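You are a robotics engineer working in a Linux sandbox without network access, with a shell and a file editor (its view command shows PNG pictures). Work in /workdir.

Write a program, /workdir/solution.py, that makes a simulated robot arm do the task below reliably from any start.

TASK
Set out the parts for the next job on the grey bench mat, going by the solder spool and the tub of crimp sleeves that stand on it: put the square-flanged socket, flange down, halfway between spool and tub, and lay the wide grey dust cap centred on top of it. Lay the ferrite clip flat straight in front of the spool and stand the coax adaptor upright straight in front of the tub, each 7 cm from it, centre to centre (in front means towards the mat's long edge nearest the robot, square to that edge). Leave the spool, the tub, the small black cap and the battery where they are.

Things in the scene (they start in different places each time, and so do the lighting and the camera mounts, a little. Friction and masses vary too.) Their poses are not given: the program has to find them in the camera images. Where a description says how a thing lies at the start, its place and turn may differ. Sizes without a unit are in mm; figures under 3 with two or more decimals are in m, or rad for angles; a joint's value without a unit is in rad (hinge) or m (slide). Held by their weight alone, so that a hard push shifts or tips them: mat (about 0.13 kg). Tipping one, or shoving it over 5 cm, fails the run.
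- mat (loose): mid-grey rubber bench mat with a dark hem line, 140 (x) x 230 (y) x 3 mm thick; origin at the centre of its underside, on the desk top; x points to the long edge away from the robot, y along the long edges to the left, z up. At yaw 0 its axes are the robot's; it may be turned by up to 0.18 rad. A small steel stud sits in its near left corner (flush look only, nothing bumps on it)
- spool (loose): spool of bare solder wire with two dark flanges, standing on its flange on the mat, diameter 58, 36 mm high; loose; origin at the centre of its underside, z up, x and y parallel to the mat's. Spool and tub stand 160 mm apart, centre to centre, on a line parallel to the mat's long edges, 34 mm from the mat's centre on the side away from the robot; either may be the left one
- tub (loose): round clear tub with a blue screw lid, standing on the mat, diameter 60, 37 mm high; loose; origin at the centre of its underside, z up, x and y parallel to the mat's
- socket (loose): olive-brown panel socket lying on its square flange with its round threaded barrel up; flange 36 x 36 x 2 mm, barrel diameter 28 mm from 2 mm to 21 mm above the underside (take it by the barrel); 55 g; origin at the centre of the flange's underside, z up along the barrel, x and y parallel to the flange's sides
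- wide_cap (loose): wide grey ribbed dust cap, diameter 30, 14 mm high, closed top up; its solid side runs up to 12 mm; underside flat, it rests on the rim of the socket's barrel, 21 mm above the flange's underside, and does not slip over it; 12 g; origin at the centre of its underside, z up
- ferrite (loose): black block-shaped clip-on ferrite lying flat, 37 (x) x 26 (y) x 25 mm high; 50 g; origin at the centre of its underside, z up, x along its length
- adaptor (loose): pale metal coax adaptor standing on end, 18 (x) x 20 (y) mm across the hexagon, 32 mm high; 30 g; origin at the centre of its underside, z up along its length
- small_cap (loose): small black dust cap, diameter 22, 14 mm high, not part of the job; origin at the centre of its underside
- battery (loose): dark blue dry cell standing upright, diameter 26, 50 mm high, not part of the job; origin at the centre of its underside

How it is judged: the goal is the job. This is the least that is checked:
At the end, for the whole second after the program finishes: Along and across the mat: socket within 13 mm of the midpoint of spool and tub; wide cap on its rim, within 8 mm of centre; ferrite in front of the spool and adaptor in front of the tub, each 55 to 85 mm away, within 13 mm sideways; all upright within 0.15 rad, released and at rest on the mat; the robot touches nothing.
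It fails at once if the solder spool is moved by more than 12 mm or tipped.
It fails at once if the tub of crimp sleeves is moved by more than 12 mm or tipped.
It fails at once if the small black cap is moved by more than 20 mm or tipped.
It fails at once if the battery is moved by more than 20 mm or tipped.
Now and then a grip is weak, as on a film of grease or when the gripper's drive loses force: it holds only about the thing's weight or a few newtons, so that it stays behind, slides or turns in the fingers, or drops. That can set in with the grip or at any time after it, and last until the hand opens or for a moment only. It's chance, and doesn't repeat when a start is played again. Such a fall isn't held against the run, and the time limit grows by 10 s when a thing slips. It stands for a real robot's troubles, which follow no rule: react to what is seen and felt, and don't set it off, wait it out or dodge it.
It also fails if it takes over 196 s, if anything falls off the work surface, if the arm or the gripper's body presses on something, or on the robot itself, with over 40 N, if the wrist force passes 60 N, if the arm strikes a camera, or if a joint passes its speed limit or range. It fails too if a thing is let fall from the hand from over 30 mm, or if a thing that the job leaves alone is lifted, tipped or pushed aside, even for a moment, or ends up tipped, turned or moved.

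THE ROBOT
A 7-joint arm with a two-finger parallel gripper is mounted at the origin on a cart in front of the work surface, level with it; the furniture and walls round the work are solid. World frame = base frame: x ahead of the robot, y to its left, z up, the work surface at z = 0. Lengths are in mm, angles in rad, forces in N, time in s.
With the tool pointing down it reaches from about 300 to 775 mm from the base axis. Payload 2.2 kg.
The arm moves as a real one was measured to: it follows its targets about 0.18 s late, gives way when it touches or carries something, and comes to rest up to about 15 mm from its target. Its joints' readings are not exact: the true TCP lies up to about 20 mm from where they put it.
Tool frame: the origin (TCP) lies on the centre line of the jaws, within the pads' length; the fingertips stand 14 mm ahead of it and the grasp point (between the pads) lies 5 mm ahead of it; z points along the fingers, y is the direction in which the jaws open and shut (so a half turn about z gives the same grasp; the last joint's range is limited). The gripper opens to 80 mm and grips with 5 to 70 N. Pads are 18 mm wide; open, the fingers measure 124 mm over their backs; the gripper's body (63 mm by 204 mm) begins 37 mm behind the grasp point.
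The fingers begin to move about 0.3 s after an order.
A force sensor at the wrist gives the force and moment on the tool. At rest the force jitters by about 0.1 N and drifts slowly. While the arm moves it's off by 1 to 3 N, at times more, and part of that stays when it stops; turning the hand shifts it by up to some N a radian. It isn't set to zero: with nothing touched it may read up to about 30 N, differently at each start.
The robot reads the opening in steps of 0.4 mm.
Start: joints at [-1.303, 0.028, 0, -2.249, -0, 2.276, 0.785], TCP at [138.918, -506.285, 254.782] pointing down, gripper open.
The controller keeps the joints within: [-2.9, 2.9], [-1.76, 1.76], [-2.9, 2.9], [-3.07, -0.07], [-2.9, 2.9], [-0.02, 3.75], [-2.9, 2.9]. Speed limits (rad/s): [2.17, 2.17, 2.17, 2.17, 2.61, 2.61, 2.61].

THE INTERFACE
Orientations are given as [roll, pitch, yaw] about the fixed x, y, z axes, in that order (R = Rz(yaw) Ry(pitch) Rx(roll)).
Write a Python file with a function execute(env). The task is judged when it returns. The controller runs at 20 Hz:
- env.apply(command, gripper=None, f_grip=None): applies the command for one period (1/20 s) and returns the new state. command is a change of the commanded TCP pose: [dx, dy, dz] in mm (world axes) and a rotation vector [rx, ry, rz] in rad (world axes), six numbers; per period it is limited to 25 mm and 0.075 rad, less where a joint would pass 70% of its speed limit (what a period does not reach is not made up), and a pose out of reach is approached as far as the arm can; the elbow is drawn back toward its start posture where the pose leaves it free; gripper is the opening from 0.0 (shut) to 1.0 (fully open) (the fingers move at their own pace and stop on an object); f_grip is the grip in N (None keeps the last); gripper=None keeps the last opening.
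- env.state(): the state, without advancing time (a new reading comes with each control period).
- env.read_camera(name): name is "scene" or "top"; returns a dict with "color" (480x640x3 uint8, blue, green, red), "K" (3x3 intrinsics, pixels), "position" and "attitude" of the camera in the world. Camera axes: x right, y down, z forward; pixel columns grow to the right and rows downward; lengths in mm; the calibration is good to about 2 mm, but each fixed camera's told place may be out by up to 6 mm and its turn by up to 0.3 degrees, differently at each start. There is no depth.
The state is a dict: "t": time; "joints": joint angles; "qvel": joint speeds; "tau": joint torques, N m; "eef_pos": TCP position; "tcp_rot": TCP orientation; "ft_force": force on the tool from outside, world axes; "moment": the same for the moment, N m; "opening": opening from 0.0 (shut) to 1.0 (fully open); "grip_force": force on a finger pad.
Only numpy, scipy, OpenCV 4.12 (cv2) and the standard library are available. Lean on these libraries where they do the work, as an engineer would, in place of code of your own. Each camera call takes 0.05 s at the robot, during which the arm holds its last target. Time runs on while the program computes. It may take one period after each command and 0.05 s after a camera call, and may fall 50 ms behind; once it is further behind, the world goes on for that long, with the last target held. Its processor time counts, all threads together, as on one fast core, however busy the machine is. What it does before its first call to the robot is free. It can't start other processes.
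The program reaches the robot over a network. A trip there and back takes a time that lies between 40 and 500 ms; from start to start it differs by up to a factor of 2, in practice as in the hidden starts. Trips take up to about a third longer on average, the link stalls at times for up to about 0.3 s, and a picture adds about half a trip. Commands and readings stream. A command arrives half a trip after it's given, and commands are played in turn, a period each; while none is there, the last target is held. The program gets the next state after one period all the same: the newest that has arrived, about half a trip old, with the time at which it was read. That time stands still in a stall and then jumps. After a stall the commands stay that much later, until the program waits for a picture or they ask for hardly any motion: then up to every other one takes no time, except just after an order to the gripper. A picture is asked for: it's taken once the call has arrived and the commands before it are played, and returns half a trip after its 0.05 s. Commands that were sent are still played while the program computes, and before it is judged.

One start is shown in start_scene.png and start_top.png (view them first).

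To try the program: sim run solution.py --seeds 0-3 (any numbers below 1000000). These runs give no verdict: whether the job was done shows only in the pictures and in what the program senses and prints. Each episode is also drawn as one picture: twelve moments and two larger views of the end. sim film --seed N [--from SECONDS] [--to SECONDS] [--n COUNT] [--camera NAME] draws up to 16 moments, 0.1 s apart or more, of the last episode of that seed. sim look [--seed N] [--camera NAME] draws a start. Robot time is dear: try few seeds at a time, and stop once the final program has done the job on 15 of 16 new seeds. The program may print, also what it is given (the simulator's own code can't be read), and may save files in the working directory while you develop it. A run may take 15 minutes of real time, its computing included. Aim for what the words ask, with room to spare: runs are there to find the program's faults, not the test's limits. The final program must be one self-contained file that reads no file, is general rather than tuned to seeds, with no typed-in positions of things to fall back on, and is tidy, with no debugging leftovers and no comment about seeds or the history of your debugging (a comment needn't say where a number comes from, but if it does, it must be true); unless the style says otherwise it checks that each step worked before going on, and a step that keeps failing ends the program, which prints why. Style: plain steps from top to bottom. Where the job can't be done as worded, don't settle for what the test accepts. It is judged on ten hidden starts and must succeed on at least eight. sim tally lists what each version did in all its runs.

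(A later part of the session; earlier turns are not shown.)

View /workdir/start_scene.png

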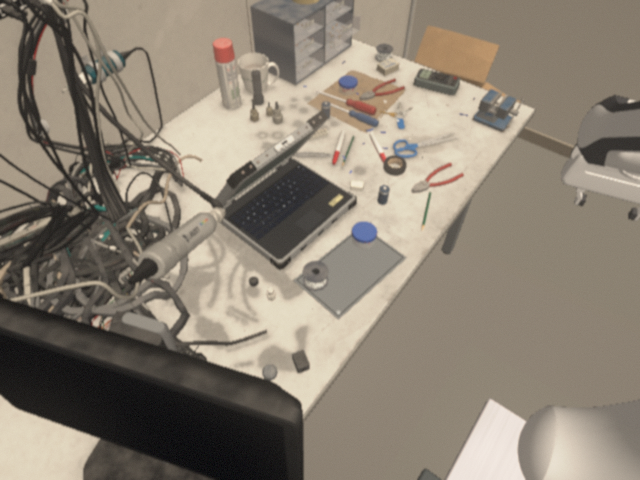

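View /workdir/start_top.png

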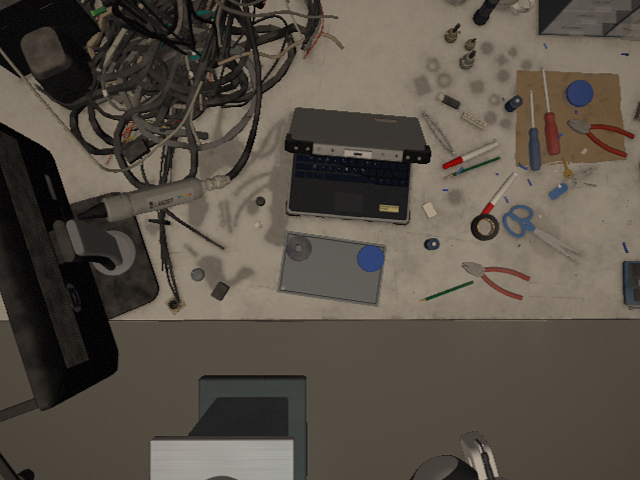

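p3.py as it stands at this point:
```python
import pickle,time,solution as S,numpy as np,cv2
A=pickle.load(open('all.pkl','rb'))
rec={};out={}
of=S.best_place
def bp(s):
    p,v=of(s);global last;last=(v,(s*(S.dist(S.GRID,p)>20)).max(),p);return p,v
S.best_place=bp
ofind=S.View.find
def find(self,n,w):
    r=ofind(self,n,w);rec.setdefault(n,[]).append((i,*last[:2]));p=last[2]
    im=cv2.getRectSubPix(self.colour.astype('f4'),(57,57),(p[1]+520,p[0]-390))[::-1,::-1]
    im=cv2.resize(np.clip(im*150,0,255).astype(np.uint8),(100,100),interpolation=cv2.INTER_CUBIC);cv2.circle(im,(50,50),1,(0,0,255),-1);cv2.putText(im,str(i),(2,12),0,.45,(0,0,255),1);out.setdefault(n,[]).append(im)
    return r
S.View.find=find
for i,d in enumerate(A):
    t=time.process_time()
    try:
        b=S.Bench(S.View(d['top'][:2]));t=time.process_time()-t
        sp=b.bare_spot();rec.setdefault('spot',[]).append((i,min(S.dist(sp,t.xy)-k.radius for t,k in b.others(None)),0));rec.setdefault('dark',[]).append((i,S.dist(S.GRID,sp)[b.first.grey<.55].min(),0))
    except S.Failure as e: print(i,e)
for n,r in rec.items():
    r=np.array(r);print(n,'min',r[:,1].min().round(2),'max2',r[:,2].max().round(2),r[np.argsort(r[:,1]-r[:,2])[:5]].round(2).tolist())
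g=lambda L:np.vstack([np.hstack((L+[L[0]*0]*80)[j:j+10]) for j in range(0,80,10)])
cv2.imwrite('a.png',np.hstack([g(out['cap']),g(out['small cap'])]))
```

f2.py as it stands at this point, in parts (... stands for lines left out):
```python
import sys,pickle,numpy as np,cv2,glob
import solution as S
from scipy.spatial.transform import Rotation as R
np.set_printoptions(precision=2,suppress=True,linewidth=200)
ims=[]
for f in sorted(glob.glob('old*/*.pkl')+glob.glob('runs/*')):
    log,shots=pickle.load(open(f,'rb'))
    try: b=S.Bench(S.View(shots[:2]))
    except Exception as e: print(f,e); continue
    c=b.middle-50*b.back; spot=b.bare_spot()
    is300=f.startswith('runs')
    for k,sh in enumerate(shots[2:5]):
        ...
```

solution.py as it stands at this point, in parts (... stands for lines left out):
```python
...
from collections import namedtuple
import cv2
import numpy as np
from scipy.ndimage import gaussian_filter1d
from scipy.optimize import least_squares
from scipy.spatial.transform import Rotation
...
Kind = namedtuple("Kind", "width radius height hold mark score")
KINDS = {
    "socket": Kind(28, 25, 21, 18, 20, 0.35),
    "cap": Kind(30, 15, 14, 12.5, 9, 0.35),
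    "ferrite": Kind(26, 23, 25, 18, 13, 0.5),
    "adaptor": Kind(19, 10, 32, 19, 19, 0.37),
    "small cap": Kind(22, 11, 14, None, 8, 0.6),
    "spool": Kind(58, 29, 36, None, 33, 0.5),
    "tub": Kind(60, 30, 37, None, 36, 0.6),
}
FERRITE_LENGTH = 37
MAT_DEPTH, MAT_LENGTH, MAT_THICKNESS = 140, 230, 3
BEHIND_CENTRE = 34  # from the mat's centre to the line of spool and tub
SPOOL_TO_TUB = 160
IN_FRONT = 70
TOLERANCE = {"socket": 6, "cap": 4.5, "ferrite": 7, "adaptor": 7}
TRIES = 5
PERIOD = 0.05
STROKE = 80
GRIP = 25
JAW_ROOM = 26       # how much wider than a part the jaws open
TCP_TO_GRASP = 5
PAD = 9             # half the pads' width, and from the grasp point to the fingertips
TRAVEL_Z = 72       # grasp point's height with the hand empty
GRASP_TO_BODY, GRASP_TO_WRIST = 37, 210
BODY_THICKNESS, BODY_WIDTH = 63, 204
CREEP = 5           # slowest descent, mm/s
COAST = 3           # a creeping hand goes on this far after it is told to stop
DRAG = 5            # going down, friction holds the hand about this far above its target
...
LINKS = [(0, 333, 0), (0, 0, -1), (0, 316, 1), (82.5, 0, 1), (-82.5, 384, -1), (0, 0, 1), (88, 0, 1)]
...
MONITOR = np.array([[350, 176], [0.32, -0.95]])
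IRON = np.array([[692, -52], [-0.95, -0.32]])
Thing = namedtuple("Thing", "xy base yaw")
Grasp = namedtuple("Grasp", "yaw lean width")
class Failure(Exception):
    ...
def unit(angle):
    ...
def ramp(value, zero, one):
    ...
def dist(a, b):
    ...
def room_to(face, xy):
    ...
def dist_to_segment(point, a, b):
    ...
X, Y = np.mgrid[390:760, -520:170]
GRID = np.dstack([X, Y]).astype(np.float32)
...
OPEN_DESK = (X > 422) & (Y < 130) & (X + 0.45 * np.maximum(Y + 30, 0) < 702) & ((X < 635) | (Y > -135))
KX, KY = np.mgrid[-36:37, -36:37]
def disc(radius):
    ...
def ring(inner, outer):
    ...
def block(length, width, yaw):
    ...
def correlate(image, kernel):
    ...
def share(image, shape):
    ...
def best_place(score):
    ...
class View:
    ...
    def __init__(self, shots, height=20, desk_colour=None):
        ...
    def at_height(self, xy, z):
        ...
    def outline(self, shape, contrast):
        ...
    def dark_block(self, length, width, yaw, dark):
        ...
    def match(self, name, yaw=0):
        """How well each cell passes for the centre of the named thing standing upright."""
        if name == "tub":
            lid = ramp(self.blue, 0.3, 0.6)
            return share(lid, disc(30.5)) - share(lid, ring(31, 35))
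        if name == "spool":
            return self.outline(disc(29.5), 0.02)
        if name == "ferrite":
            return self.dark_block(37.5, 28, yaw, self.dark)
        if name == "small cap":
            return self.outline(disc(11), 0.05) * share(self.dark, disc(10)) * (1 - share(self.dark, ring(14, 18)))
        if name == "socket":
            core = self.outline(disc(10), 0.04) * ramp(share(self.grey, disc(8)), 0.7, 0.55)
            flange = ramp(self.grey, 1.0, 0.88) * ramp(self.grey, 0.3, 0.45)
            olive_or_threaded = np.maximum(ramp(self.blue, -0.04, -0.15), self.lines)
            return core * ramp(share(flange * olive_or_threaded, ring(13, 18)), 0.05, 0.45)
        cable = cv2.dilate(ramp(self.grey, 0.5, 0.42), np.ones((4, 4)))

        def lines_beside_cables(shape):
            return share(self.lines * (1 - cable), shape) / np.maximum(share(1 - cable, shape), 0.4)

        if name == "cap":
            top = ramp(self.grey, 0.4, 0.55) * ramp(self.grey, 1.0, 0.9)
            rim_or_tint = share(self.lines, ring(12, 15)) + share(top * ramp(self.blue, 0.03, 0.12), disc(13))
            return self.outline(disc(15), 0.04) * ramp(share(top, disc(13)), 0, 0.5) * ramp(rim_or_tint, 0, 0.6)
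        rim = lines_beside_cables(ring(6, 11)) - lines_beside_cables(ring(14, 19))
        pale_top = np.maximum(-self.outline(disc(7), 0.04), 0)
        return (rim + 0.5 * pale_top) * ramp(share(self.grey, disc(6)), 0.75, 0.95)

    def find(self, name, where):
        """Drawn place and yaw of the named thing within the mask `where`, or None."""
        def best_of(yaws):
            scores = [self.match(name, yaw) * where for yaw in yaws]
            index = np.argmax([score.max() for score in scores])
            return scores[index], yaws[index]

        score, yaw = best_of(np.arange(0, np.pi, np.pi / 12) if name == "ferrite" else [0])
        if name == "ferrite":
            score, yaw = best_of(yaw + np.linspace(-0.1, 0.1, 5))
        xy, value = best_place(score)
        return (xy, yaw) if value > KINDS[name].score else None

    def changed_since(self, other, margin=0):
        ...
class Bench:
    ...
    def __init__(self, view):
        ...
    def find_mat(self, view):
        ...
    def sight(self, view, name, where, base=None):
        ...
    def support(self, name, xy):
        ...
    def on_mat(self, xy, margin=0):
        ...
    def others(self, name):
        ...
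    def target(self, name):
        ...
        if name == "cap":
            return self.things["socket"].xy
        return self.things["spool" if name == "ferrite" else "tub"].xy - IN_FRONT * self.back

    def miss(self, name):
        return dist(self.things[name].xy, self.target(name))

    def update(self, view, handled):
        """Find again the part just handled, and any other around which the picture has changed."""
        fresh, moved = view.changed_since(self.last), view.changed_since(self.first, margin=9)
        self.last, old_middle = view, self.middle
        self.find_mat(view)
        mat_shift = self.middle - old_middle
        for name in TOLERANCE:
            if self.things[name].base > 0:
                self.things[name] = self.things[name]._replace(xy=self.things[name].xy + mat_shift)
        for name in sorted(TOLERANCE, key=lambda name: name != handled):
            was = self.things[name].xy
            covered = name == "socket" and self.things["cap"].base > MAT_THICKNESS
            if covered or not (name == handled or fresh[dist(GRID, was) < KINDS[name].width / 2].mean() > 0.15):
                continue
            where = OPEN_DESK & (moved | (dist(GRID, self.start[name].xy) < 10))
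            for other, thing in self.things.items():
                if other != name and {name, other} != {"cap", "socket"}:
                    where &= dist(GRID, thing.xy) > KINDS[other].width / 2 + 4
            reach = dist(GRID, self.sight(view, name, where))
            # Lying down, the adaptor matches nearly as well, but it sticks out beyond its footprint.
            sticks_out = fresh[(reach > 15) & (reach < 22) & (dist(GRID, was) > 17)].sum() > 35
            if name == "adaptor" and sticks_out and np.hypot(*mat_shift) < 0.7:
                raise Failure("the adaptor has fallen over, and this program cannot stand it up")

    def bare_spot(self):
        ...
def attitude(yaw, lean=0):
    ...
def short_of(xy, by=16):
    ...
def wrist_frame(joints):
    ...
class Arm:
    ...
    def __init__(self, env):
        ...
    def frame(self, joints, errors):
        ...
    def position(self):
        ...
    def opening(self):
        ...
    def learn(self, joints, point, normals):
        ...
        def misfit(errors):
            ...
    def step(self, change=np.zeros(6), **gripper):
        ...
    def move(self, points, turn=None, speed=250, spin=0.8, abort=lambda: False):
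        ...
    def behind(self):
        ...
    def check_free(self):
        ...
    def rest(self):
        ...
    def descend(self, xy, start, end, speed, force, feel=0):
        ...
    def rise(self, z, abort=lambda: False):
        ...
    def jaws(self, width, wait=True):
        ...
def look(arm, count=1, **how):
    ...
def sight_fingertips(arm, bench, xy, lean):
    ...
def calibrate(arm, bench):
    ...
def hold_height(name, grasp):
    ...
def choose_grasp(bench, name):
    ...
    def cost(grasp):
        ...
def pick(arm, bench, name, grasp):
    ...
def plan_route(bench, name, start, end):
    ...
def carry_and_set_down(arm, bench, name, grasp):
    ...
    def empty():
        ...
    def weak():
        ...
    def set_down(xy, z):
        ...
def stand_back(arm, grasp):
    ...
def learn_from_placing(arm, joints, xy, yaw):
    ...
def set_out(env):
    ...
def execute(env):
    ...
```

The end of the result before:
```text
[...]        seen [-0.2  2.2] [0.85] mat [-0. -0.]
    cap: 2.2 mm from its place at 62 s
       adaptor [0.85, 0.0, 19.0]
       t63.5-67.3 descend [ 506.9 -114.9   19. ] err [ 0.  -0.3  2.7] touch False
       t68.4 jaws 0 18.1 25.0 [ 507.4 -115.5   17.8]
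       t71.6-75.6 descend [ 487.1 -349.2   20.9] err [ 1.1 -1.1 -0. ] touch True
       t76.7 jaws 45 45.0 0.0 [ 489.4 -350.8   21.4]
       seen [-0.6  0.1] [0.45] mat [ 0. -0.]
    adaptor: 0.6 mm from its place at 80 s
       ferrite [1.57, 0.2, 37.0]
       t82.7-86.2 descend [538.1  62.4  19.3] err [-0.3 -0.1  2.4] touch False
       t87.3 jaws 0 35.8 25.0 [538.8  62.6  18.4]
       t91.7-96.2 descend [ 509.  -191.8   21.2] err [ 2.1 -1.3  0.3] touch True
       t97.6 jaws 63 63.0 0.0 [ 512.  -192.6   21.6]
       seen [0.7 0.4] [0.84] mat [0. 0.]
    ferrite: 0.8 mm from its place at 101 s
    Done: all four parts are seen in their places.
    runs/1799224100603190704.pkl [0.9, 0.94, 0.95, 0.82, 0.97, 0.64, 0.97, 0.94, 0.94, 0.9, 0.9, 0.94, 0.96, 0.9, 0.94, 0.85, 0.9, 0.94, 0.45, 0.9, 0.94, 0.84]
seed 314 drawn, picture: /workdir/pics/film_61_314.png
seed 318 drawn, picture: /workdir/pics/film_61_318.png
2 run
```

```bash
cd /workdir && cat > f3.py <<'E'
import sys,pickle,numpy as np,cv2,glob
import solution as S
def crop(v,p,r=35,k=5):
    im=cv2.getRectSubPix(v.colour.astype('f4'),(2*r,2*r),(p[1]+520,p[0]-390))[::-1,::-1]
    return cv2.resize(np.clip(im*170,0,255).astype(np.uint8),None,fx=k,fy=k,interpolation=cv2.INTER_CUBIC)
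fs=sorted(glob.glob('runs/*'));rows=[]
log,sh=pickle.load(open(fs[0],'rb'));b=S.Bench(S.View(sh[:2]));dc=b.first.desk_colour
def sock(v,p):
    m=S.dist(S.GRID,p)<6
    o=v.outline(S.disc(10),0.04);q,_=S.best_place(o*m);i=tuple(np.round(q-S.GRID[0,0]).astype(int))
    flange = S.ramp(v.grey, 1.0, 0.88) * S.ramp(v.grey, 0.3, 0.45)
    ot = np.maximum(S.ramp(v.blue, -0.04, -0.15), v.lines)
    print(q,'outl',o[i],'core grey',S.share(v.grey,S.disc(8))[i],'ring',S.share(flange*ot,S.ring(13,18))[i],'ringgrey',S.share(v.grey,S.ring(13,18))[i],S.share(v.blue,S.ring(13,18))[i],'m',(v.match('socket')*m).max())
V=[b.first]+[S.View([s],desk_colour=dc) for s in sh[5:]]
P=[b.things['socket'].xy]*3+[b.middle]
for v,p in zip(V,P):sock(v,p)
rows.append(np.hstack([crop(v,p) for v,p in zip(V,P)]))
log,sh=pickle.load(open(fs[1],'rb'));b=S.Bench(S.View(sh[:2]));dc=b.first.desk_colour
V=[S.View([s],desk_colour=dc) for s in sh[5:]]
rows.append(np.hstack([crop(V[0],b.middle),crop(V[2],b.middle),crop(V[2],b.target('adaptor')),crop(b.first,b.things['adaptor'].xy)]))
cv2.imwrite('a.png',np.vstack(rows))
E
python3 f3.py
```

View /workdir/a.png

```text
[589.39027016 -43.93477966] outl 0.9501309453060266 core grey 0.29041833 ring 0.24689212 ringgrey 0.7854833 -0.044133544 m 0.5225215692112292
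[590.44651346 -43.04958895] outl 0.9532318014580211 core grey 0.30831406 ring 0.2549796 ringgrey 0.78269994 -0.040620696 m 0.50804646227555
[588.60222455 -41.54865938] outl 0.9657110351676996 core grey 0.312376 ring 0.21155065 ringgrey 0.7855444 -0.038457587 m 0.4749696122701379
[ 549.55254195 -258.6399315 ] outl 0.935842249097689 core grey 0.30223927 ring 0.105282985 ringgrey 0.7878282 -0.02366503 m 0.23528761211703939
```

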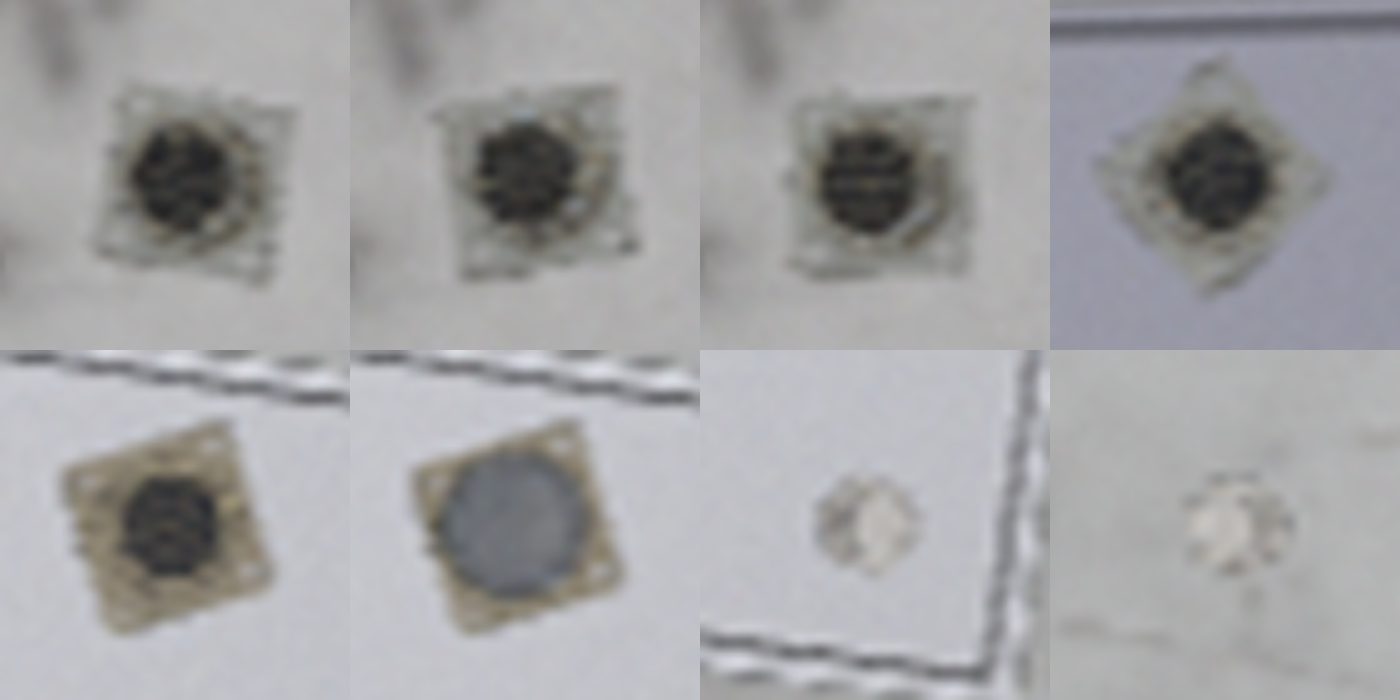

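```bash
cd /workdir && cp solution.py v14.py && python3 - <<'E'
s=open('solution.py').read()
def r(a,b):
    global s
    assert s.count(a)==1,a
    s=s.replace(a,b)
r("""            return core * ramp(share(flange * olive_or_threaded, ring(13, 18)), 0.05, 0.45)
""","""            yellower_than_ground = ramp(share(self.blue, ring(27, 31)) - share(self.blue, ring(11, 16)), 0.03, 0.1)
            return core * np.maximum(ramp(share(flange * olive_or_threaded, ring(13, 18)), 0.05, 0.45),
                                     yellower_than_ground * share(flange, ring(11, 16)))
""")
open('solution.py','w').write(s)
E
python3 p3.py | grep -E "^socket|not"; cat > f4.py <<'E'
import pickle,numpy as np,solution as S,glob
for f in sorted(glob.glob('old*/*.pkl')+glob.glob('runs/*'))[4:]:
    log,sh=pickle.load(open(f,'rb'))
    b=S.Bench(S.View(sh[:2]));dc=b.first.desk_colour
    V=[S.View([s],desk_colour=dc) for s in sh[5:]]
    if not V: continue
    near=lambda v,n,p,r=10:round(float((v.match(n)*(S.dist(S.GRID,p)<r)).max()),2)
    print(f[-10:],'start sock',near(b.first,'socket',b.things['socket'].xy),'sock',[near(v,'socket',b.middle) for v in V],'cap',[near(v,'cap',b.middle,18) for v in V],'ad',[near(v,'adaptor',b.target('adaptor')) for v in V],'ad@sock',[near(v,'adaptor',b.middle,40) for v in V[-1:]])
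E
python3 f4.py
```

```text
0 the adaptor is not to be seen standing upright
socket min 0.79 max2 0.32 [[17.0, 0.95, 0.32], [30.0, 0.96, 0.32], [10.0, 0.94, 0.27], [6.0, 0.94, 0.27], [7.0, 0.79, 0.12]]
641407.pkl start sock 0.79 sock [0.95, 0.3, 0.18, 0.18, 0.2, 0.19] cap [0.38, 0.88, 0.82, 0.82, 0.82, 0.81] ad [0.02, 0.02, 0.02, 0.02, 0.78, 0.77] ad@sock [0.33]
168662.pkl start sock 0.95 sock [0.95, 0.41, 0.49, 0.34, 0.33, 0.27, 0.42] cap [0.56, 0.87, 0.84, 0.82, 0.82, 0.79, 0.8] ad [0.02, 0.02, 0.02, 0.02, 0.68, 0.55, 0.57] ad@sock [0.5]
346618.pkl start sock 0.94 sock [0.0, 0.91, 0.95, 0.21, 0.3, 0.46, 0.27, 0.27, 0.27] cap [0.03, 0.33, 0.4, 0.82, 0.77, 0.81, 0.8, 0.81, 0.8] ad [0.02, 0.02, 0.02, 0.03, 0.02, 0.02, 0.01, 0.55, 0.56] ad@sock [0.35]
422931.pkl start sock 0.94 sock [0.96, 0.21, 0.17, 0.2] cap [0.26, 0.86, 0.86, 0.85] ad [0.02, 0.03, 0.57, 0.55] ad@sock [0.37]
915572.pkl start sock 0.97 sock [0.96, 0.19, 0.17, 0.19] cap [0.37, 0.82, 0.83, 0.83] ad [0.02, 0.02, 0.62, 0.65] ad@sock [0.41]
703415.pkl start sock 0.79 sock [0.96, 0.23, 0.22, 0.25] cap [0.4, 0.8, 0.81, 0.8] ad [0.03, 0.02, 0.02, 0.75] ad@sock [0.34]
703965.pkl start sock 0.96 sock [0.96, 0.24, 0.24, 0.25] cap [0.34, 0.9, 0.9, 0.9] ad [0.0, 0.0, 0.0, 0.53] ad@sock [0.3]
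582053.pkl start sock 0.97 sock [0.97, 0.2, 0.2, 0.22] cap [0.23, 0.93, 0.93, 0.93] ad [0.01, 0.01, 0.01, 0.54] ad@sock [0.35]
485945.pkl start sock 0.97 sock [0.96, 0.25, 0.23, 0.26] cap [0.3, 0.86, 0.86, 0.87] ad [0.02, 0.01, 0.03, 0.64] ad@sock [0.34]
612252.pkl start sock 0.95 sock [0.97, 0.3, 0.29, 0.29] cap [0.37, 0.88, 0.87, 0.9] ad [0.02, 0.02, 0.62, 0.48] ad@sock [0.4]
456362.pkl start sock 0.96 sock [0.97, 0.17, 0.16, 0.17] cap [0.41, 0.91, 0.92, 0.92] ad [0.01, 0.01, 0.01, 0.66] ad@sock [0.26]
460916.pkl start sock 0.94 sock [0.95, 0.27, 0.28, 0.31] cap [0.4, 0.87, 0.87, 0.87] ad [0.03, 0.02, 0.64, 0.63] ad@sock [0.37]
383755.pkl start sock 0.95 sock [0.97, 0.24, 0.24, 0.26] cap [0.35, 0.9, 0.91, 0.9] ad [0.02, 0.02, 0.8, 0.82] ad@sock [0.48]
801635.pkl start sock 0.97 sock [0.97, 0.25, 0.24, 0.26] cap [0.35, 0.91, 0.9, 0.9] ad [0.0, 0.0, 0.5, 0.5] ad@sock [0.29]
521684.pkl start sock 0.96 sock [0.96, 0.95, 0.17, 0.19, 0.19, 0.2, 0.19] cap [0.23, 0.22, 0.86, 0.85, 0.87, 0.86, 0.86] ad [0.01, 0.01, 0.01, 0.05, 0.01, 0.01, 0.45] ad@sock [0.37]
927288.pkl start sock 0.96 sock [0.0, 0.96, 0.97, 0.28, 0.27, 0.28, 0.26, 0.27] cap [0.06, 0.36, 0.33, 0.91, 0.9, 0.91, 0.9, 0.9] ad [0.02, 0.01, 0.02, 0.02, 0.01, 0.02, 0.54, 0.57] ad@sock [0.32]
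953422.pkl start sock 0.96 sock [-0.0, -0.0, 0.0, 0.96, 0.96, 0.25, 0.26, 0.27, 0.26, 0.28, 0.28] cap [0.12, 0.14, 0.13, 0.15, 0.16, 0.88, 0.88, 0.87, 0.88, 0.88, 0.88] ad [0.0, -0.0, -0.0, -0.0, 0.0, 0.0, 0.0, -0.0, 0.52, 0.53, 0.5] ad@sock [0.23]
470393.pkl start sock 0.52 sock [0.0, -0.0, 0.95] cap [0.1, 0.09, 0.26] ad [0.01, 0.01, 0.01] ad@sock [0.3]
190704.pkl start sock 0.82 sock [0.96, 0.08, 0.08, 0.1] cap [0.42, 0.85, 0.84, 0.84] ad [0.01, 0.03, 0.45, 0.48] ad@sock [0.42]
```

```bash
cd /workdir && python3 - <<'E'
s=open('solution.py').read()
def r(a,b):
    global s
    assert s.count(a)==1,a
    s=s.replace(a,b)
r("""            where = OPEN_DESK & (moved | (dist(GRID, self.start[name].xy) < 10))
            for other, thing in self.things.items():
                if other != name and {name, other} != {"cap", "socket"}:
                    where &= dist(GRID, thing.xy) > KINDS[other].width / 2 + 4
            reach = dist(GRID, self.sight(view, name, where))
""","""            reach = dist(GRID, self.sight(view, name, self.likely_places(view, name, moved)))
""")
r("""    def update(self, view, handled):
""","""    def likely_places(self, view, name, moved):
        \"\"\"Weight of each cell in a new search for the part: none on other things, most around its target.\"\"\"
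        where = OPEN_DESK & (moved | (dist(GRID, self.start[name].xy) < 10))
        on_socket = name == "cap" and view.match("socket")[dist(GRID, self.things["socket"].xy) < 10].max() < 0.7
        for other, thing in self.things.items():
            if other != name and not (other == "socket" and on_socket):
                where &= dist(GRID, thing.xy) > KINDS[other].radius + 3
        return where * (1 + 0.5 * ramp(dist(GRID, self.target(name)), 25, 12))

    def update(self, view, handled):
""")
r('''Drawn place and yaw of the named thing within the mask `where`, or None.''','''Drawn place and yaw of the named thing, or None; `where` masks or weights the cells.''')
open('solution.py','w').write(s)
E
cat > f5.py <<'E'
import pickle,numpy as np,solution as S,v14 as O,glob,time
last=[]
for M in (S,O):
    def mk(of):
        def bp(s):
            p,v=of(s);last.append((v,(s*(S.dist(S.GRID,p)>20)).max()));return p,v
        return bp
    M.best_place=mk(M.best_place)
for f in sorted(glob.glob('old*/*.pkl')+glob.glob('runs/*'))[4:]:
    log,sh=pickle.load(open(f,'rb'))
    if len(sh)<6: continue
    for M in (O,S):
        b=M.Bench(M.View(sh[:2]));out=[]
        order=['socket','cap',*sorted(("ferrite","adaptor"),key=lambda n:b.target(n)[1])]
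        for s in sh[5:]:
            n=next((n for n in order if b.miss(n)>M.TOLERANCE[n]),'adaptor')
            try: b.update(M.View([s],desk_colour=b.first.desk_colour),n);out.append('%s %.1f(%.2f/%.2f)'%(n[:2],b.miss(n),*last[-1]))
            except M.Failure as e: out.append(str(e)[:24])
        print(f[-10:] if M is O else ' '*10,' '.join(out))
E
python3 f5.py; awk 'length>120{print NR": "length}' solution.py
```

```text
641407.pkl so 3.1(0.95/0.01) ca 4.4(0.88/0.15) fe 361.7(0.82/0.18) fe 5.5(0.96/0.07) ad 6.4(0.78/0.44) ad 3.7(0.77/0.40)
           so 3.1(1.42/0.01) ca 4.4(1.32/0.15) fe 361.7(1.23/0.21) fe 5.5(1.43/0.10) ad 6.4(1.18/0.36) ad 3.7(1.15/0.35)
168662.pkl so 4.5(0.95/0.23) ca 4.2(0.87/0.35) ad 382.8(0.84/0.34) ad 382.7(0.82/0.35) ad 7.9(0.68/0.57) ad 2.9(0.79/0.37) fe 131.7(0.80/0.35)
           so 4.5(1.43/0.23) ca 4.2(1.30/0.35) ad 382.8(1.26/0.34) ad 382.7(1.23/0.35) ad 7.9(1.02/0.38) ad 2.9(1.19/0.37) fe 131.7(1.19/0.35)
346618.pkl so 186.4(0.95/0.07) so 11.2(0.96/0.07) so 0.5(0.95/0.07) ca 5.0(0.82/0.74) ca 4.0(0.77/0.73) ad 264.5(0.81/0.76) ca 2.3(0.80/0.74) ad 3.7(0.55/0.36) fe 5.1(0.89/0.17)
           so 186.4(0.95/0.07) so 11.0(1.44/0.07) so 0.5(1.43/0.07) ca 5.0(1.23/0.74) ca 4.0(1.16/0.73) ad 264.5(1.22/0.76) ca 2.3(1.20/0.74) ad 3.7(0.82/0.35) fe 5.1(1.34/0.17)
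422931.pkl so 1.6(0.96/0.07) ca 2.0(0.86/0.75) ad 2.5(0.57/0.43) fe 2.8(0.92/0.17)
           so 1.6(1.43/0.07) ca 2.0(1.29/0.75) ad 2.5(0.85/0.43) fe 2.8(1.38/0.17)
915572.pkl so 1.6(0.96/0.13) ca 1.8(0.82/0.26) ad 4.6(0.62/0.42) fe 2.6(0.92/0.38)
           so 1.6(1.44/0.13) ca 1.8(1.23/0.26) ad 4.6(0.92/0.38) fe 2.6(1.38/0.38)
703415.pkl so 2.0(0.96/0.01) ca 4.3(0.80/0.15) fe 4.3(0.96/0.08) ad 0.6(0.75/0.41)
           so 2.0(1.44/0.01) ca 4.3(1.20/0.15) fe 4.3(1.43/0.11) ad 0.6(1.12/0.34)
703965.pkl so 0.2(0.96/0.01) ca 1.0(0.90/0.25) fe 3.2(0.94/0.40) ad 2.5(0.53/0.27)
           so 0.2(1.43/0.01) ca 1.0(1.36/0.28) fe 3.2(1.41/0.40) ad 2.5(0.80/0.27)
582053.pkl so 1.5(0.97/0.06) ca 0.8(0.93/0.72) fe 0.7(0.96/0.13) ad 4.9(0.54/0.28)
           so 1.5(1.45/0.06) ca 0.8(1.40/0.72) fe 0.7(1.44/0.13) ad 4.9(0.81/0.28)
485945.pkl so 0.5(0.96/0.07) ca 0.8(0.86/0.34) fe 2.2(0.95/0.26) ad 1.2(0.64/0.34)
           so 0.5(1.44/0.07) ca 0.8(1.29/0.34) fe 2.2(1.43/0.26) ad 1.2(0.97/0.34)
612252.pkl so 0.6(0.97/0.02) ca 0.4(0.88/0.34) ad 3.8(0.62/0.36) fe 1.6(0.53/0.52)
           so 0.6(1.46/0.02) ca 0.4(1.33/0.34) ad 3.8(0.94/0.36) fe 1.6(0.79/0.52)
456362.pkl so 0.6(0.97/0.00) ca 0.8(0.91/0.27) fe 0.8(0.96/0.11) ad 0.7(0.66/0.24)
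           so 0.6(1.45/0.00) ca 0.8(1.37/0.29) fe 0.8(1.44/0.11) ad 0.7(0.99/0.24)
460916.pkl so 2.3(0.95/0.10) ca 0.9(0.87/0.34) ad 2.3(0.64/0.40) fe 1.6(0.94/0.16)
           so 2.3(1.42/0.10) ca 0.9(1.31/0.34) ad 2.3(0.96/0.30) fe 1.6(1.41/0.16)
383755.pkl so 0.8(0.97/0.05) ca 1.7(0.90/0.39) ad 1.3(0.80/0.47) fe 0.4(0.89/0.17)
           so 0.8(1.45/0.05) ca 1.7(1.36/0.39) ad 1.3(1.20/0.34) fe 0.4(1.34/0.17)
801635.pkl so 0.9(0.97/0.04) ca 0.9(0.91/0.27) ad 3.5(0.50/0.33) fe 2.7(0.94/0.26)
           so 0.9(1.45/0.04) ca 0.9(1.36/0.27) ad 3.5(0.76/0.33) fe 2.7(1.41/0.26)
521684.pkl so 1.4(0.96/0.06) ca 72.7(0.95/0.19) ca 1.3(0.86/0.70) fe 147.6(0.90/0.15) fe 0.4(0.96/0.14) the adaptor has fallen o the adaptor has fallen o
           so 1.4(1.44/0.06) ca 72.7(1.42/0.05) ca 1.3(1.30/0.70) fe 147.6(0.90/0.15) fe 0.4(1.44/0.14) the adaptor has fallen o the adaptor has fallen o
927288.pkl so 82.2(0.96/0.00) so 0.4(0.96/-0.00) ca 108.8(0.97/0.16) ca 0.6(0.91/0.19) the adaptor has fallen o ad 137.8(0.47/0.34) the adaptor has fallen o the adaptor has fallen o
           so 82.2(0.96/0.00) so 0.4(1.44/-0.00) ca 108.8(1.45/-0.00) ca 0.6(1.37/0.19) the adaptor has fallen o ad 137.8(0.47/0.34) the adaptor has fallen o the adaptor has fallen o
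953422.pkl so 169.1(0.96/0.07) so 170.3(0.96/0.06) so 171.3(0.96/0.07) so 1.2(0.96/0.14) ca 136.1(0.87/0.45) ca 0.7(0.88/0.46) the adaptor has fallen o ad 268.8(0.64/0.44) the adaptor has fallen o fe 58.5(0.95/0.15) fe 0.4(0.91/0.15)
           so 169.1(0.96/0.07) so 170.3(0.96/0.06) so 171.3(0.96/0.07) so 1.2(1.44/0.14) ca 136.1(0.87/0.45) ca 0.7(1.32/0.46) the adaptor has fallen o ad 268.8(0.64/0.44) the adaptor has fallen o fe 58.5(0.95/0.15) fe 0.4(1.36/0.15)
470393.pkl so 220.9(0.51/0.06) so 222.6(0.47/0.07) the socket is not to be 
           so 220.9(0.51/0.06) so 222.4(0.47/0.07) so 1.6(1.42/0.07)
190704.pkl so 1.0(0.96/0.10) ca 2.2(0.85/0.18) ad 0.6(0.45/0.42) fe 0.8(0.84/0.04)
           so 1.0(1.44/0.10) ca 2.2(1.27/0.18) ad 0.6(0.68/0.39) fe 0.8(1.25/0.05)
```

```bash
cd /workdir && cat > f6.py <<'E'
import pickle,numpy as np,solution as S,glob,cv2
def crop(v,p,r=35,k=4):
    im=cv2.getRectSubPix(v.colour.astype('f4'),(2*r,2*r),(p[1]+520,p[0]-390))[::-1,::-1]
    return cv2.resize(np.clip(im*170,0,255).astype(np.uint8),None,fx=k,fy=k,interpolation=cv2.INTER_CUBIC)
R=[]
for k,i in (('346618',-1),('422931',-1),('582053',-1),('521684',-1)):
    log,sh=pickle.load(open(glob.glob('old*/*%s.pkl'%k)[0],'rb'))
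    b=S.Bench(S.View(sh[:2]));v=S.View([sh[i]],desk_colour=b.first.desk_colour)
    w=S.OPEN_DESK&(v.changed_since(b.first,9)|(S.dist(S.GRID,b.start['cap'].xy)<10))&(S.dist(S.GRID,b.middle)>25)
    p,s=S.best_place(v.match('cap')*w);print(k,p,s,{n:round(float(S.dist(t.xy,p))) for n,t in b.start.items()})
    R.append(np.vstack([crop(b.first,p),crop(v,p)]))
cv2.imwrite('a.png',np.hstack(R))
E
python3 f6.py
```

View /workdir/a.png

```text
346618 [ 589.26421831 -474.21520767] 0.7193870609874891 {'tub': 98, 'spool': 254, 'ferrite': 462, 'socket': 355, 'cap': 577, 'adaptor': 346, 'small cap': 422}
422931 [ 589.30825024 -474.28408029] 0.7288174813495355 {'tub': 98, 'spool': 254, 'ferrite': 462, 'socket': 355, 'cap': 577, 'adaptor': 346, 'small cap': 422}
582053 [ 598.9589361 -488.370809 ] 0.7064621846961245 {'tub': 326, 'spool': 168, 'ferrite': 417, 'socket': 562, 'cap': 429, 'adaptor': 630, 'small cap': 484}
521684 [ 602.64281306 -498.91007011] 0.6834497254008568 {'tub': 357, 'spool': 203, 'ferrite': 484, 'socket': 520, 'cap': 462, 'adaptor': 549}
```

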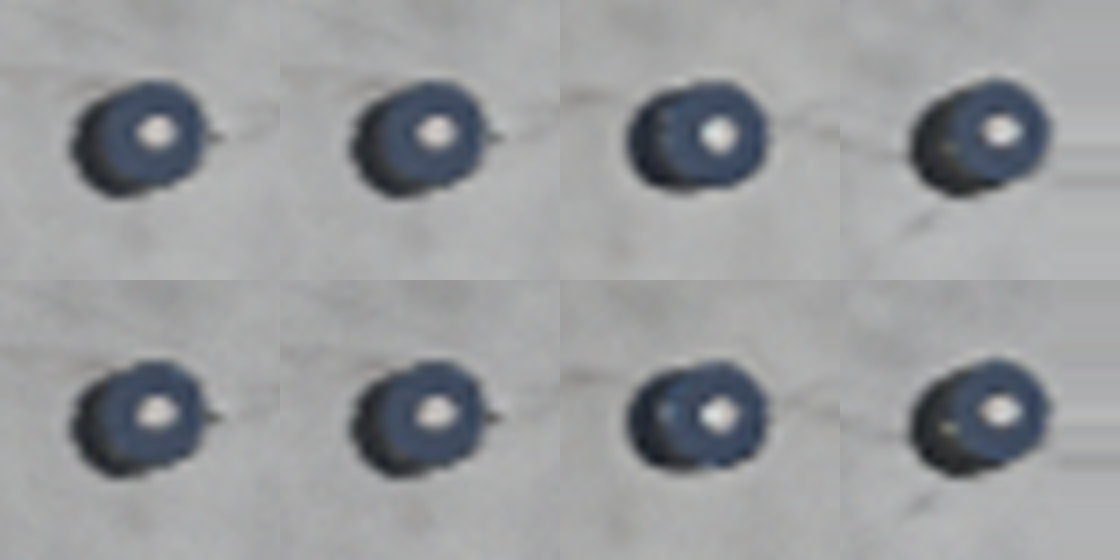

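```bash
cd /workdir && python3 - <<'E'
s=open('solution.py').read()
def r(a,b):
    global s
    assert s.count(a)==1,a
    s=s.replace(a,b)
r("""        on_socket = name ==""","""        where &= (GRID - self.middle) @ self.left > -MAT_LENGTH / 2     # beyond the mat stands the battery
        on_socket = name ==""")
r("""        on_socket = name == "cap" and view.match("socket")[dist(GRID, self.things["socket"].xy) < 10].max() < 0.7
""","""        # A bare socket looks somewhat like the cap, so the cap is sought on it only when its dark core is hidden.
        on_socket = name == "cap" and view.match("socket")[dist(GRID, self.things["socket"].xy) < 10].max() < 0.7
""")
open('solution.py','w').write(s)
E
python3 f5.py | grep -E "^ " ; awk 'length>120{print NR": "length}' solution.py; python3 - <<'E'
import pickle,numpy as np,solution as S
A=pickle.load(open('all.pkl','rb'));g=[]
for d in A[1:]:
    v=S.View(d['top'][:2]);b=S.Bench(v)
    m=S.OPEN_DESK&~b.on_mat(S.GRID,5)
    p,s=S.best_place(S.share(S.ramp(v.blue,.15,.3)*S.ramp(v.grey,.7,.55),S.disc(12))*m)
    g.append([(p-b.middle)@b.left,(p-b.middle)@b.back,s])
g=np.array(g);print('battery',g.min(0),g.max(0))
E
```

```text
           so 3.1(1.42/0.01) ca 4.4(1.32/0.15) fe 361.7(1.23/0.21) fe 5.5(1.43/0.10) ad 6.4(1.18/0.36) ad 3.7(1.15/0.35)
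           so 4.5(1.43/0.23) ca 4.2(1.30/0.16) ad 382.8(1.26/0.14) ad 382.7(1.23/0.16) ad 7.9(1.02/0.23) ad 2.9(1.19/0.10) fe 131.7(1.19/0.17)
           so 186.4(0.95/0.00) so 11.0(1.44/-0.00) so 0.5(1.43/0.00) ca 5.0(1.23/0.20) ca 4.0(1.16/0.19) ad 264.5(1.22/0.18) ca 2.3(1.20/0.20) ad 3.7(0.82/0.35) fe 5.1(1.34/0.09)
           so 1.6(1.43/-0.00) ca 2.0(1.29/0.19) ad 2.5(0.85/0.43) fe 2.8(1.38/0.08)
           so 1.6(1.44/0.13) ca 1.8(1.23/0.12) ad 4.6(0.92/0.38) fe 2.6(1.38/0.07)
           so 2.0(1.44/0.01) ca 4.3(1.20/0.15) fe 4.3(1.43/0.11) ad 0.6(1.12/0.34)
           so 0.2(1.43/0.01) ca 1.0(1.36/0.28) fe 3.2(1.41/0.40) ad 2.5(0.80/0.27)
           so 1.5(1.45/0.00) ca 0.8(1.40/0.33) fe 0.7(1.44/0.08) ad 4.9(0.81/0.28)
           so 0.5(1.44/0.07) ca 0.8(1.29/0.25) fe 2.2(1.43/0.08) ad 1.2(0.97/0.34)
           so 0.6(1.46/-0.00) ca 0.4(1.33/0.13) ad 3.8(0.94/0.36) fe 1.6(0.79/0.52)
           so 0.6(1.45/0.00) ca 0.8(1.37/0.29) fe 0.8(1.44/0.10) ad 0.7(0.99/0.23)
           so 2.3(1.42/0.10) ca 0.9(1.31/0.18) ad 2.3(0.96/0.30) fe 1.6(1.41/0.07)
           so 0.8(1.45/0.02) ca 1.7(1.36/0.10) ad 1.3(1.20/0.34) fe 0.4(1.34/0.07)
           so 0.9(1.45/0.00) ca 0.9(1.36/0.22) ad 3.5(0.76/0.32) fe 2.7(1.41/0.26)
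           so 1.4(1.44/0.01) ca 72.7(1.42/0.01) ca 1.3(1.30/0.14) fe 147.6(0.90/0.05) fe 0.4(1.44/0.07) the adaptor has fallen o the adaptor has fallen o
           so 82.2(0.96/0.00) so 0.4(1.44/-0.00) ca 108.8(1.45/-0.00) ca 0.6(1.37/0.19) the adaptor has fallen o ad 137.8(0.47/0.34) the adaptor has fallen o the adaptor has fallen o
           so 169.1(0.96/-0.00) so 170.3(0.96/-0.00) so 171.3(0.96/0.00) so 1.2(1.44/0.14) ca 136.1(0.87/0.27) ca 0.7(1.32/0.34) the adaptor has fallen o ad 268.8(0.64/0.44) the adaptor has fallen o fe 58.5(0.95/0.05) fe 0.4(1.36/0.10)
           so 220.9(0.51/0.00) so 222.4(0.47/-0.00) so 1.6(1.42/0.00)
           so 1.0(1.44/0.10) ca 2.2(1.27/0.18) ad 0.6(0.68/0.39) fe 0.8(1.25/0.05)
battery [-2.82402721e+02 -5.62513154e+01  2.10997928e-02] [120.08479098  79.26993838   0.86735857]
```

```bash
cd /workdir && python3 - <<'E'
import pickle,numpy as np,solution as S
A=pickle.load(open('all.pkl','rb'));g=[]
for d in A[1:]:
    v=S.View(d['top'][:2]);b=S.Bench(v)
    m=S.OPEN_DESK&~b.on_mat(S.GRID,5)
    p,s=S.best_place(S.share(S.ramp(v.blue,.15,.3)*S.ramp(v.grey,.7,.55),S.disc(12))*m)
    g.append([(p-b.middle)@b.left,(p-b.middle)@b.back,s])
g=np.array(g);k=g[:,2]>.35;print(k.sum(),g[k].min(0),g[k].max(0),g[~k][:,2].max())
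E
sim run solution.py --seeds 400-407 | grep -v drawn
```

```text
73 [-282.40272101  -56.25131541    0.4832375 ] [-160.75414338   71.66588209    0.86735857] 0.32785144448280334
seed 400: ran (99.45 s, 2.25 s of it while the program computed)
  peaks (forces smoothed over 0.04 s; joint_speed as a share of its limit): {'wrist_N': 8.65, 'joint_speed': 0.47}
  printed:
    socket: 1.1 mm from its place at 40 s
    cap: 1.4 mm from its place at 61 s
    adaptor: 3.1 mm from its place at 81 s
    ferrite: 1.3 mm from its place at 97 s
    Done: all four parts are seen in their places.
seed 401: ran (96.72 s, 2.21 s of it while the program computed)
  peaks (forces smoothed over 0.04 s; joint_speed as a share of its limit): {'wrist_N': 7.66, 'joint_speed': 0.35}
  printed:
    socket: 0.8 mm from its place at 37 s
    cap: 1.0 mm from its place at 57 s
    adaptor: 3.4 mm from its place at 76 s
    ferrite: 1.7 mm from its place at 95 s
    Done: all four parts are seen in their places.
seed 402: ran (96.86 s, 2.24 s of it while the program computed)
  peaks (forces smoothed over 0.04 s; joint_speed as a share of its limit): {'wrist_N': 9.2, 'joint_speed': 0.47}
  printed:
    socket: 0.9 mm from its place at 38 s
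    cap: 0.3 mm from its place at 58 s
    ferrite: 2.1 mm from its place at 78 s
    adaptor: 0.8 mm from its place at 95 s
    Done: all four parts are seen in their places.
seed 403: ran (102.01 s, 2.38 s of it while the program computed)
  peaks (forces smoothed over 0.04 s; joint_speed as a share of its limit): {'wrist_N': 6.32, 'joint_speed': 0.41}
  printed:
    socket: 1.4 mm from its place at 42 s
    cap: 1.2 mm from its place at 62 s
    adaptor: 3.8 mm from its place at 82 s
    ferrite: 0.6 mm from its place at 100 s
    Done: all four parts are seen in their places.
seed 404: ran (110.72 s, 2.5 s of it while the program computed)
  peaks (forces smoothed over 0.04 s; joint_speed as a share of its limit): {'wrist_N': 7.68, 'joint_speed': 0.41}
  printed:
    socket: 1.4 mm from its place at 39 s
    cap: the grip gave way on lifting
    cap: 308.8 mm from its place at 53 s
    cap: 1.9 mm from its place at 73 s
    adaptor: 1.1 mm from its place at 92 s
    ferrite: 0.4 mm from its place at 109 s
    Done: all four parts are seen in their places.
seed 405: ran (101.23 s, 2.33 s of it while the program computed)
  peaks (forces smoothed over 0.04 s; joint_speed as a share of its limit): {'wrist_N': 8.21, 'joint_speed': 0.45}
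  printed:
    socket: 0.6 mm from its place at 42 s
    cap: 1.5 mm from its place at 62 s
    adaptor: 3.5 mm from its place at 82 s
    ferrite: 0.9 mm from its place at 99 s
    Done: all four parts are seen in their places.
seed 406: ran (96.67 s, 2.27 s of it while the program computed)
  peaks (forces smoothed over 0.04 s; joint_speed as a share of its limit): {'wrist_N': 8.02, 'joint_speed': 0.37}
  printed:
    socket: 1.2 mm from its place at 39 s
    cap: 1.8 mm from its place at 59 s
    adaptor: 1.0 mm from its place at 76 s
    ferrite: 2.4 mm from its place at 95 s
    Done: all four parts are seen in their places.
seed 407: ran (97.54 s, 2.38 s of it while the program computed)
  peaks (forces smoothed over 0.04 s; joint_speed as a share of its limit): {'wrist_N': 8.9, 'joint_speed': 0.45}
  printed:
    socket: 1.2 mm from its place at 38 s
    cap: 0.6 mm from its place at 59 s
    adaptor: 0.8 mm from its place at 79 s
    ferrite: 1.1 mm from its place at 95 s
    Done: all four parts are seen in their places.
8 run
```

```bash
cd /workdir && sim run solution.py --seeds 408-415 | grep -v drawn; sim tally | tail -3; python3 - <<'E'
import cv2,glob,numpy as np
L=[]
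for s in range(400,416):
    im=cv2.imread(glob.glob('pics/film_*_%d.png'%s)[-1])
    c=cv2.resize(im[870:985,255:420],None,fx=2.4,fy=2.4,interpolation=cv2.INTER_CUBIC);cv2.putText(c,str(s),(3,18),0,.6,(0,0,255),2);L.append(c)
cv2.imwrite('a.png',np.vstack([np.hstack(L[i:i+4]) for i in range(0,16,4)]))
E
```

View /workdir/a.png

```text
seed 408: ran (119.92 s, 2.72 s of it while the program computed)
  peaks (forces smoothed over 0.04 s; joint_speed as a share of its limit): {'wrist_N': 7.08, 'joint_speed': 0.38}
  printed:
    socket: the grip gave way on lifting
    socket: 175.0 mm from its place at 32 s
    socket: 0.2 mm from its place at 50 s
    cap: 0.6 mm from its place at 69 s
    ferrite: 1.5 mm from its place at 86 s
    adaptor: the grip gave way on lifting
    adaptor: 220.1 mm from its place at 101 s
    adaptor: 2.6 mm from its place at 118 s
    Done: all four parts are seen in their places.
seed 409: ran (133.48 s, 2.65 s of it while the program computed)
  peaks (forces smoothed over 0.04 s; joint_speed as a share of its limit): {'wrist_N': 8.12, 'joint_speed': 0.49}
  printed:
    socket: the grip gave way on lifting
    socket: 354.3 mm from its place at 35 s
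    socket: 0.5 mm from its place at 57 s
    cap: the grip gave way on lifting
    cap: 288.1 mm from its place at 70 s
    cap: 1.2 mm from its place at 90 s
    ferrite: 3.0 mm from its place at 109 s
    adaptor: 4.4 mm from its place at 132 s
    Done: all four parts are seen in their places.
seed 410: ran (99.4 s, 2.21 s of it while the program computed)
  peaks (forces smoothed over 0.04 s; joint_speed as a share of its limit): {'wrist_N': 7.92, 'joint_speed': 0.45}
  printed:
    socket: 0.5 mm from its place at 39 s
    cap: 0.9 mm from its place at 59 s
    adaptor: 4.3 mm from its place at 79 s
    ferrite: 0.7 mm from its place at 97 s
    Done: all four parts are seen in their places.
seed 411: ran (110.0 s, 2.78 s of it while the program computed)
  peaks (forces smoothed over 0.04 s; joint_speed as a share of its limit): {'wrist_N': 8.55, 'joint_speed': 0.45}
  printed:
    socket: 0.6 mm from its place at 39 s
    cap: 0.7 mm from its place at 59 s
    ferrite: the grip gave way on lifting
    ferrite: 248.2 mm from its place at 73 s
    ferrite: 1.3 mm from its place at 90 s
    adaptor: 3.8 mm from its place at 108 s
    Done: all four parts are seen in their places.
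seed 412: ran (96.53 s, 2.27 s of it while the program computed)
  peaks (forces smoothed over 0.04 s; joint_speed as a share of its limit): {'wrist_N': 8.61, 'joint_speed': 0.41}
  printed:
    socket: 0.6 mm from its place at 38 s
    cap: 1.6 mm from its place at 57 s
    ferrite: 1.4 mm from its place at 75 s
    adaptor: 2.3 mm from its place at 95 s
    Done: all four parts are seen in their places.
seed 413: ran (2.83 s, 0.52 s of it while the program computed)
  peaks (forces smoothed over 0.04 s; joint_speed as a share of its limit): {'wrist_N': 0.1, 'joint_speed': 0.0}
  printed:
    Stopped: the ferrite is not to be seen standing upright.
seed 414: ran (98.11 s, 2.18 s of it while the program computed)
  peaks (forces smoothed over 0.04 s; joint_speed as a share of its limit): {'wrist_N': 6.57, 'joint_speed': 0.41}
  printed:
    socket: 1.3 mm from its place at 40 s
    cap: 0.9 mm from its place at 59 s
    adaptor: 5.0 mm from its place at 79 s
    ferrite: 1.1 mm from its place at 96 s
    Done: all four parts are seen in their places.
seed 415: ran (103.03 s, 2.27 s of it while the program computed)
  peaks (forces smoothed over 0.04 s; joint_speed as a share of its limit): {'wrist_N': 7.33, 'joint_speed': 0.36}
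  printed:
    socket: 0.9 mm from its place at 41 s
    cap: 0.6 mm from its place at 60 s
    ferrite: 1.8 mm from its place at 81 s
    adaptor: 1.5 mm from its place at 101 s
    Done: all four parts are seen in their places.
8 run
version 14, solution.py: 17 runs, on seeds 300,304-319; peak wrist force 10 N, highest fall 0 mm, largest shift of a thing to be left alone 0 mm
version 15, dev.py: 2 runs, on seeds 314,318; peak wrist force 8 N, highest fall 0 mm, largest shift of a thing to be left alone 0 mm
version 16, solution.py as it stands: 16 runs, on seeds 400-415; peak wrist force 9 N, highest fall 0 mm, largest shift of a thing to be left alone 0 mm
```

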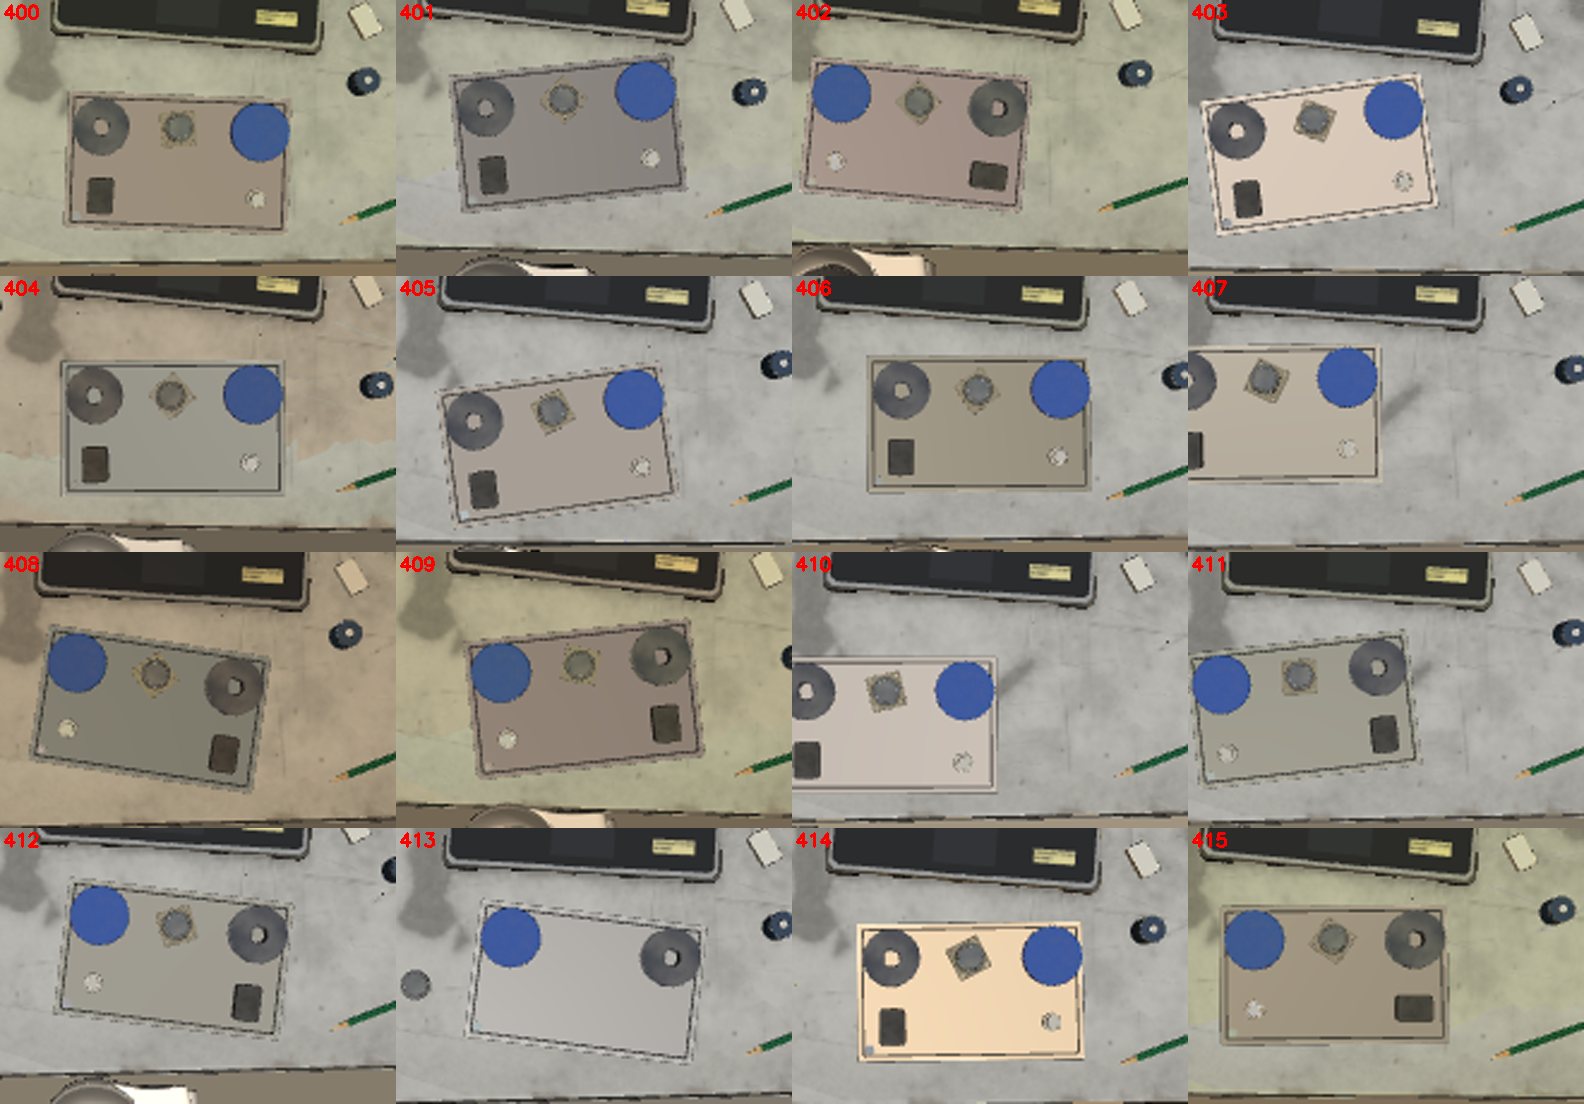

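```bash
cd /workdir && sim look --seed 413 --camera top
```

```bash
cd /workdir && python3 - <<'E'
import cv2,glob
im=cv2.imread(glob.glob('pics/film_*_413.png')[-1])
cv2.imwrite('b.png',cv2.resize(im[820:1000,120:420],None,fx=4,fy=4,interpolation=cv2.INTER_CUBIC))
E
```

View /workdir/b.png

```text
picture: /workdir/pics/look_146.png
```

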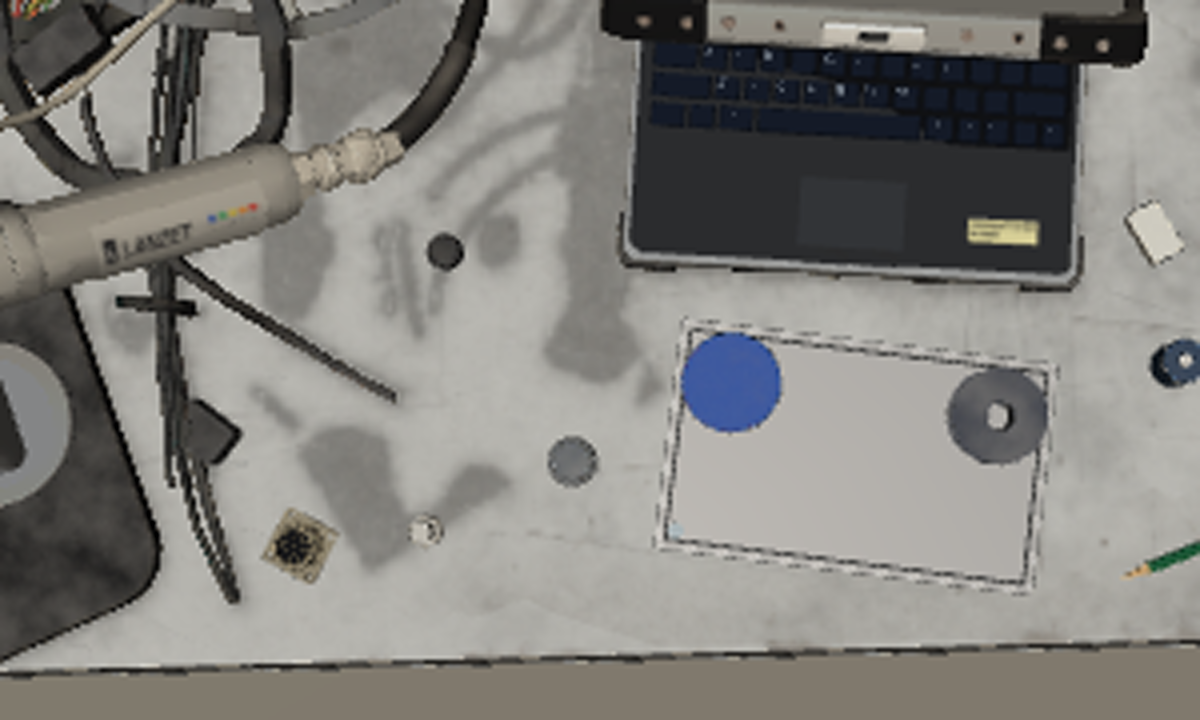

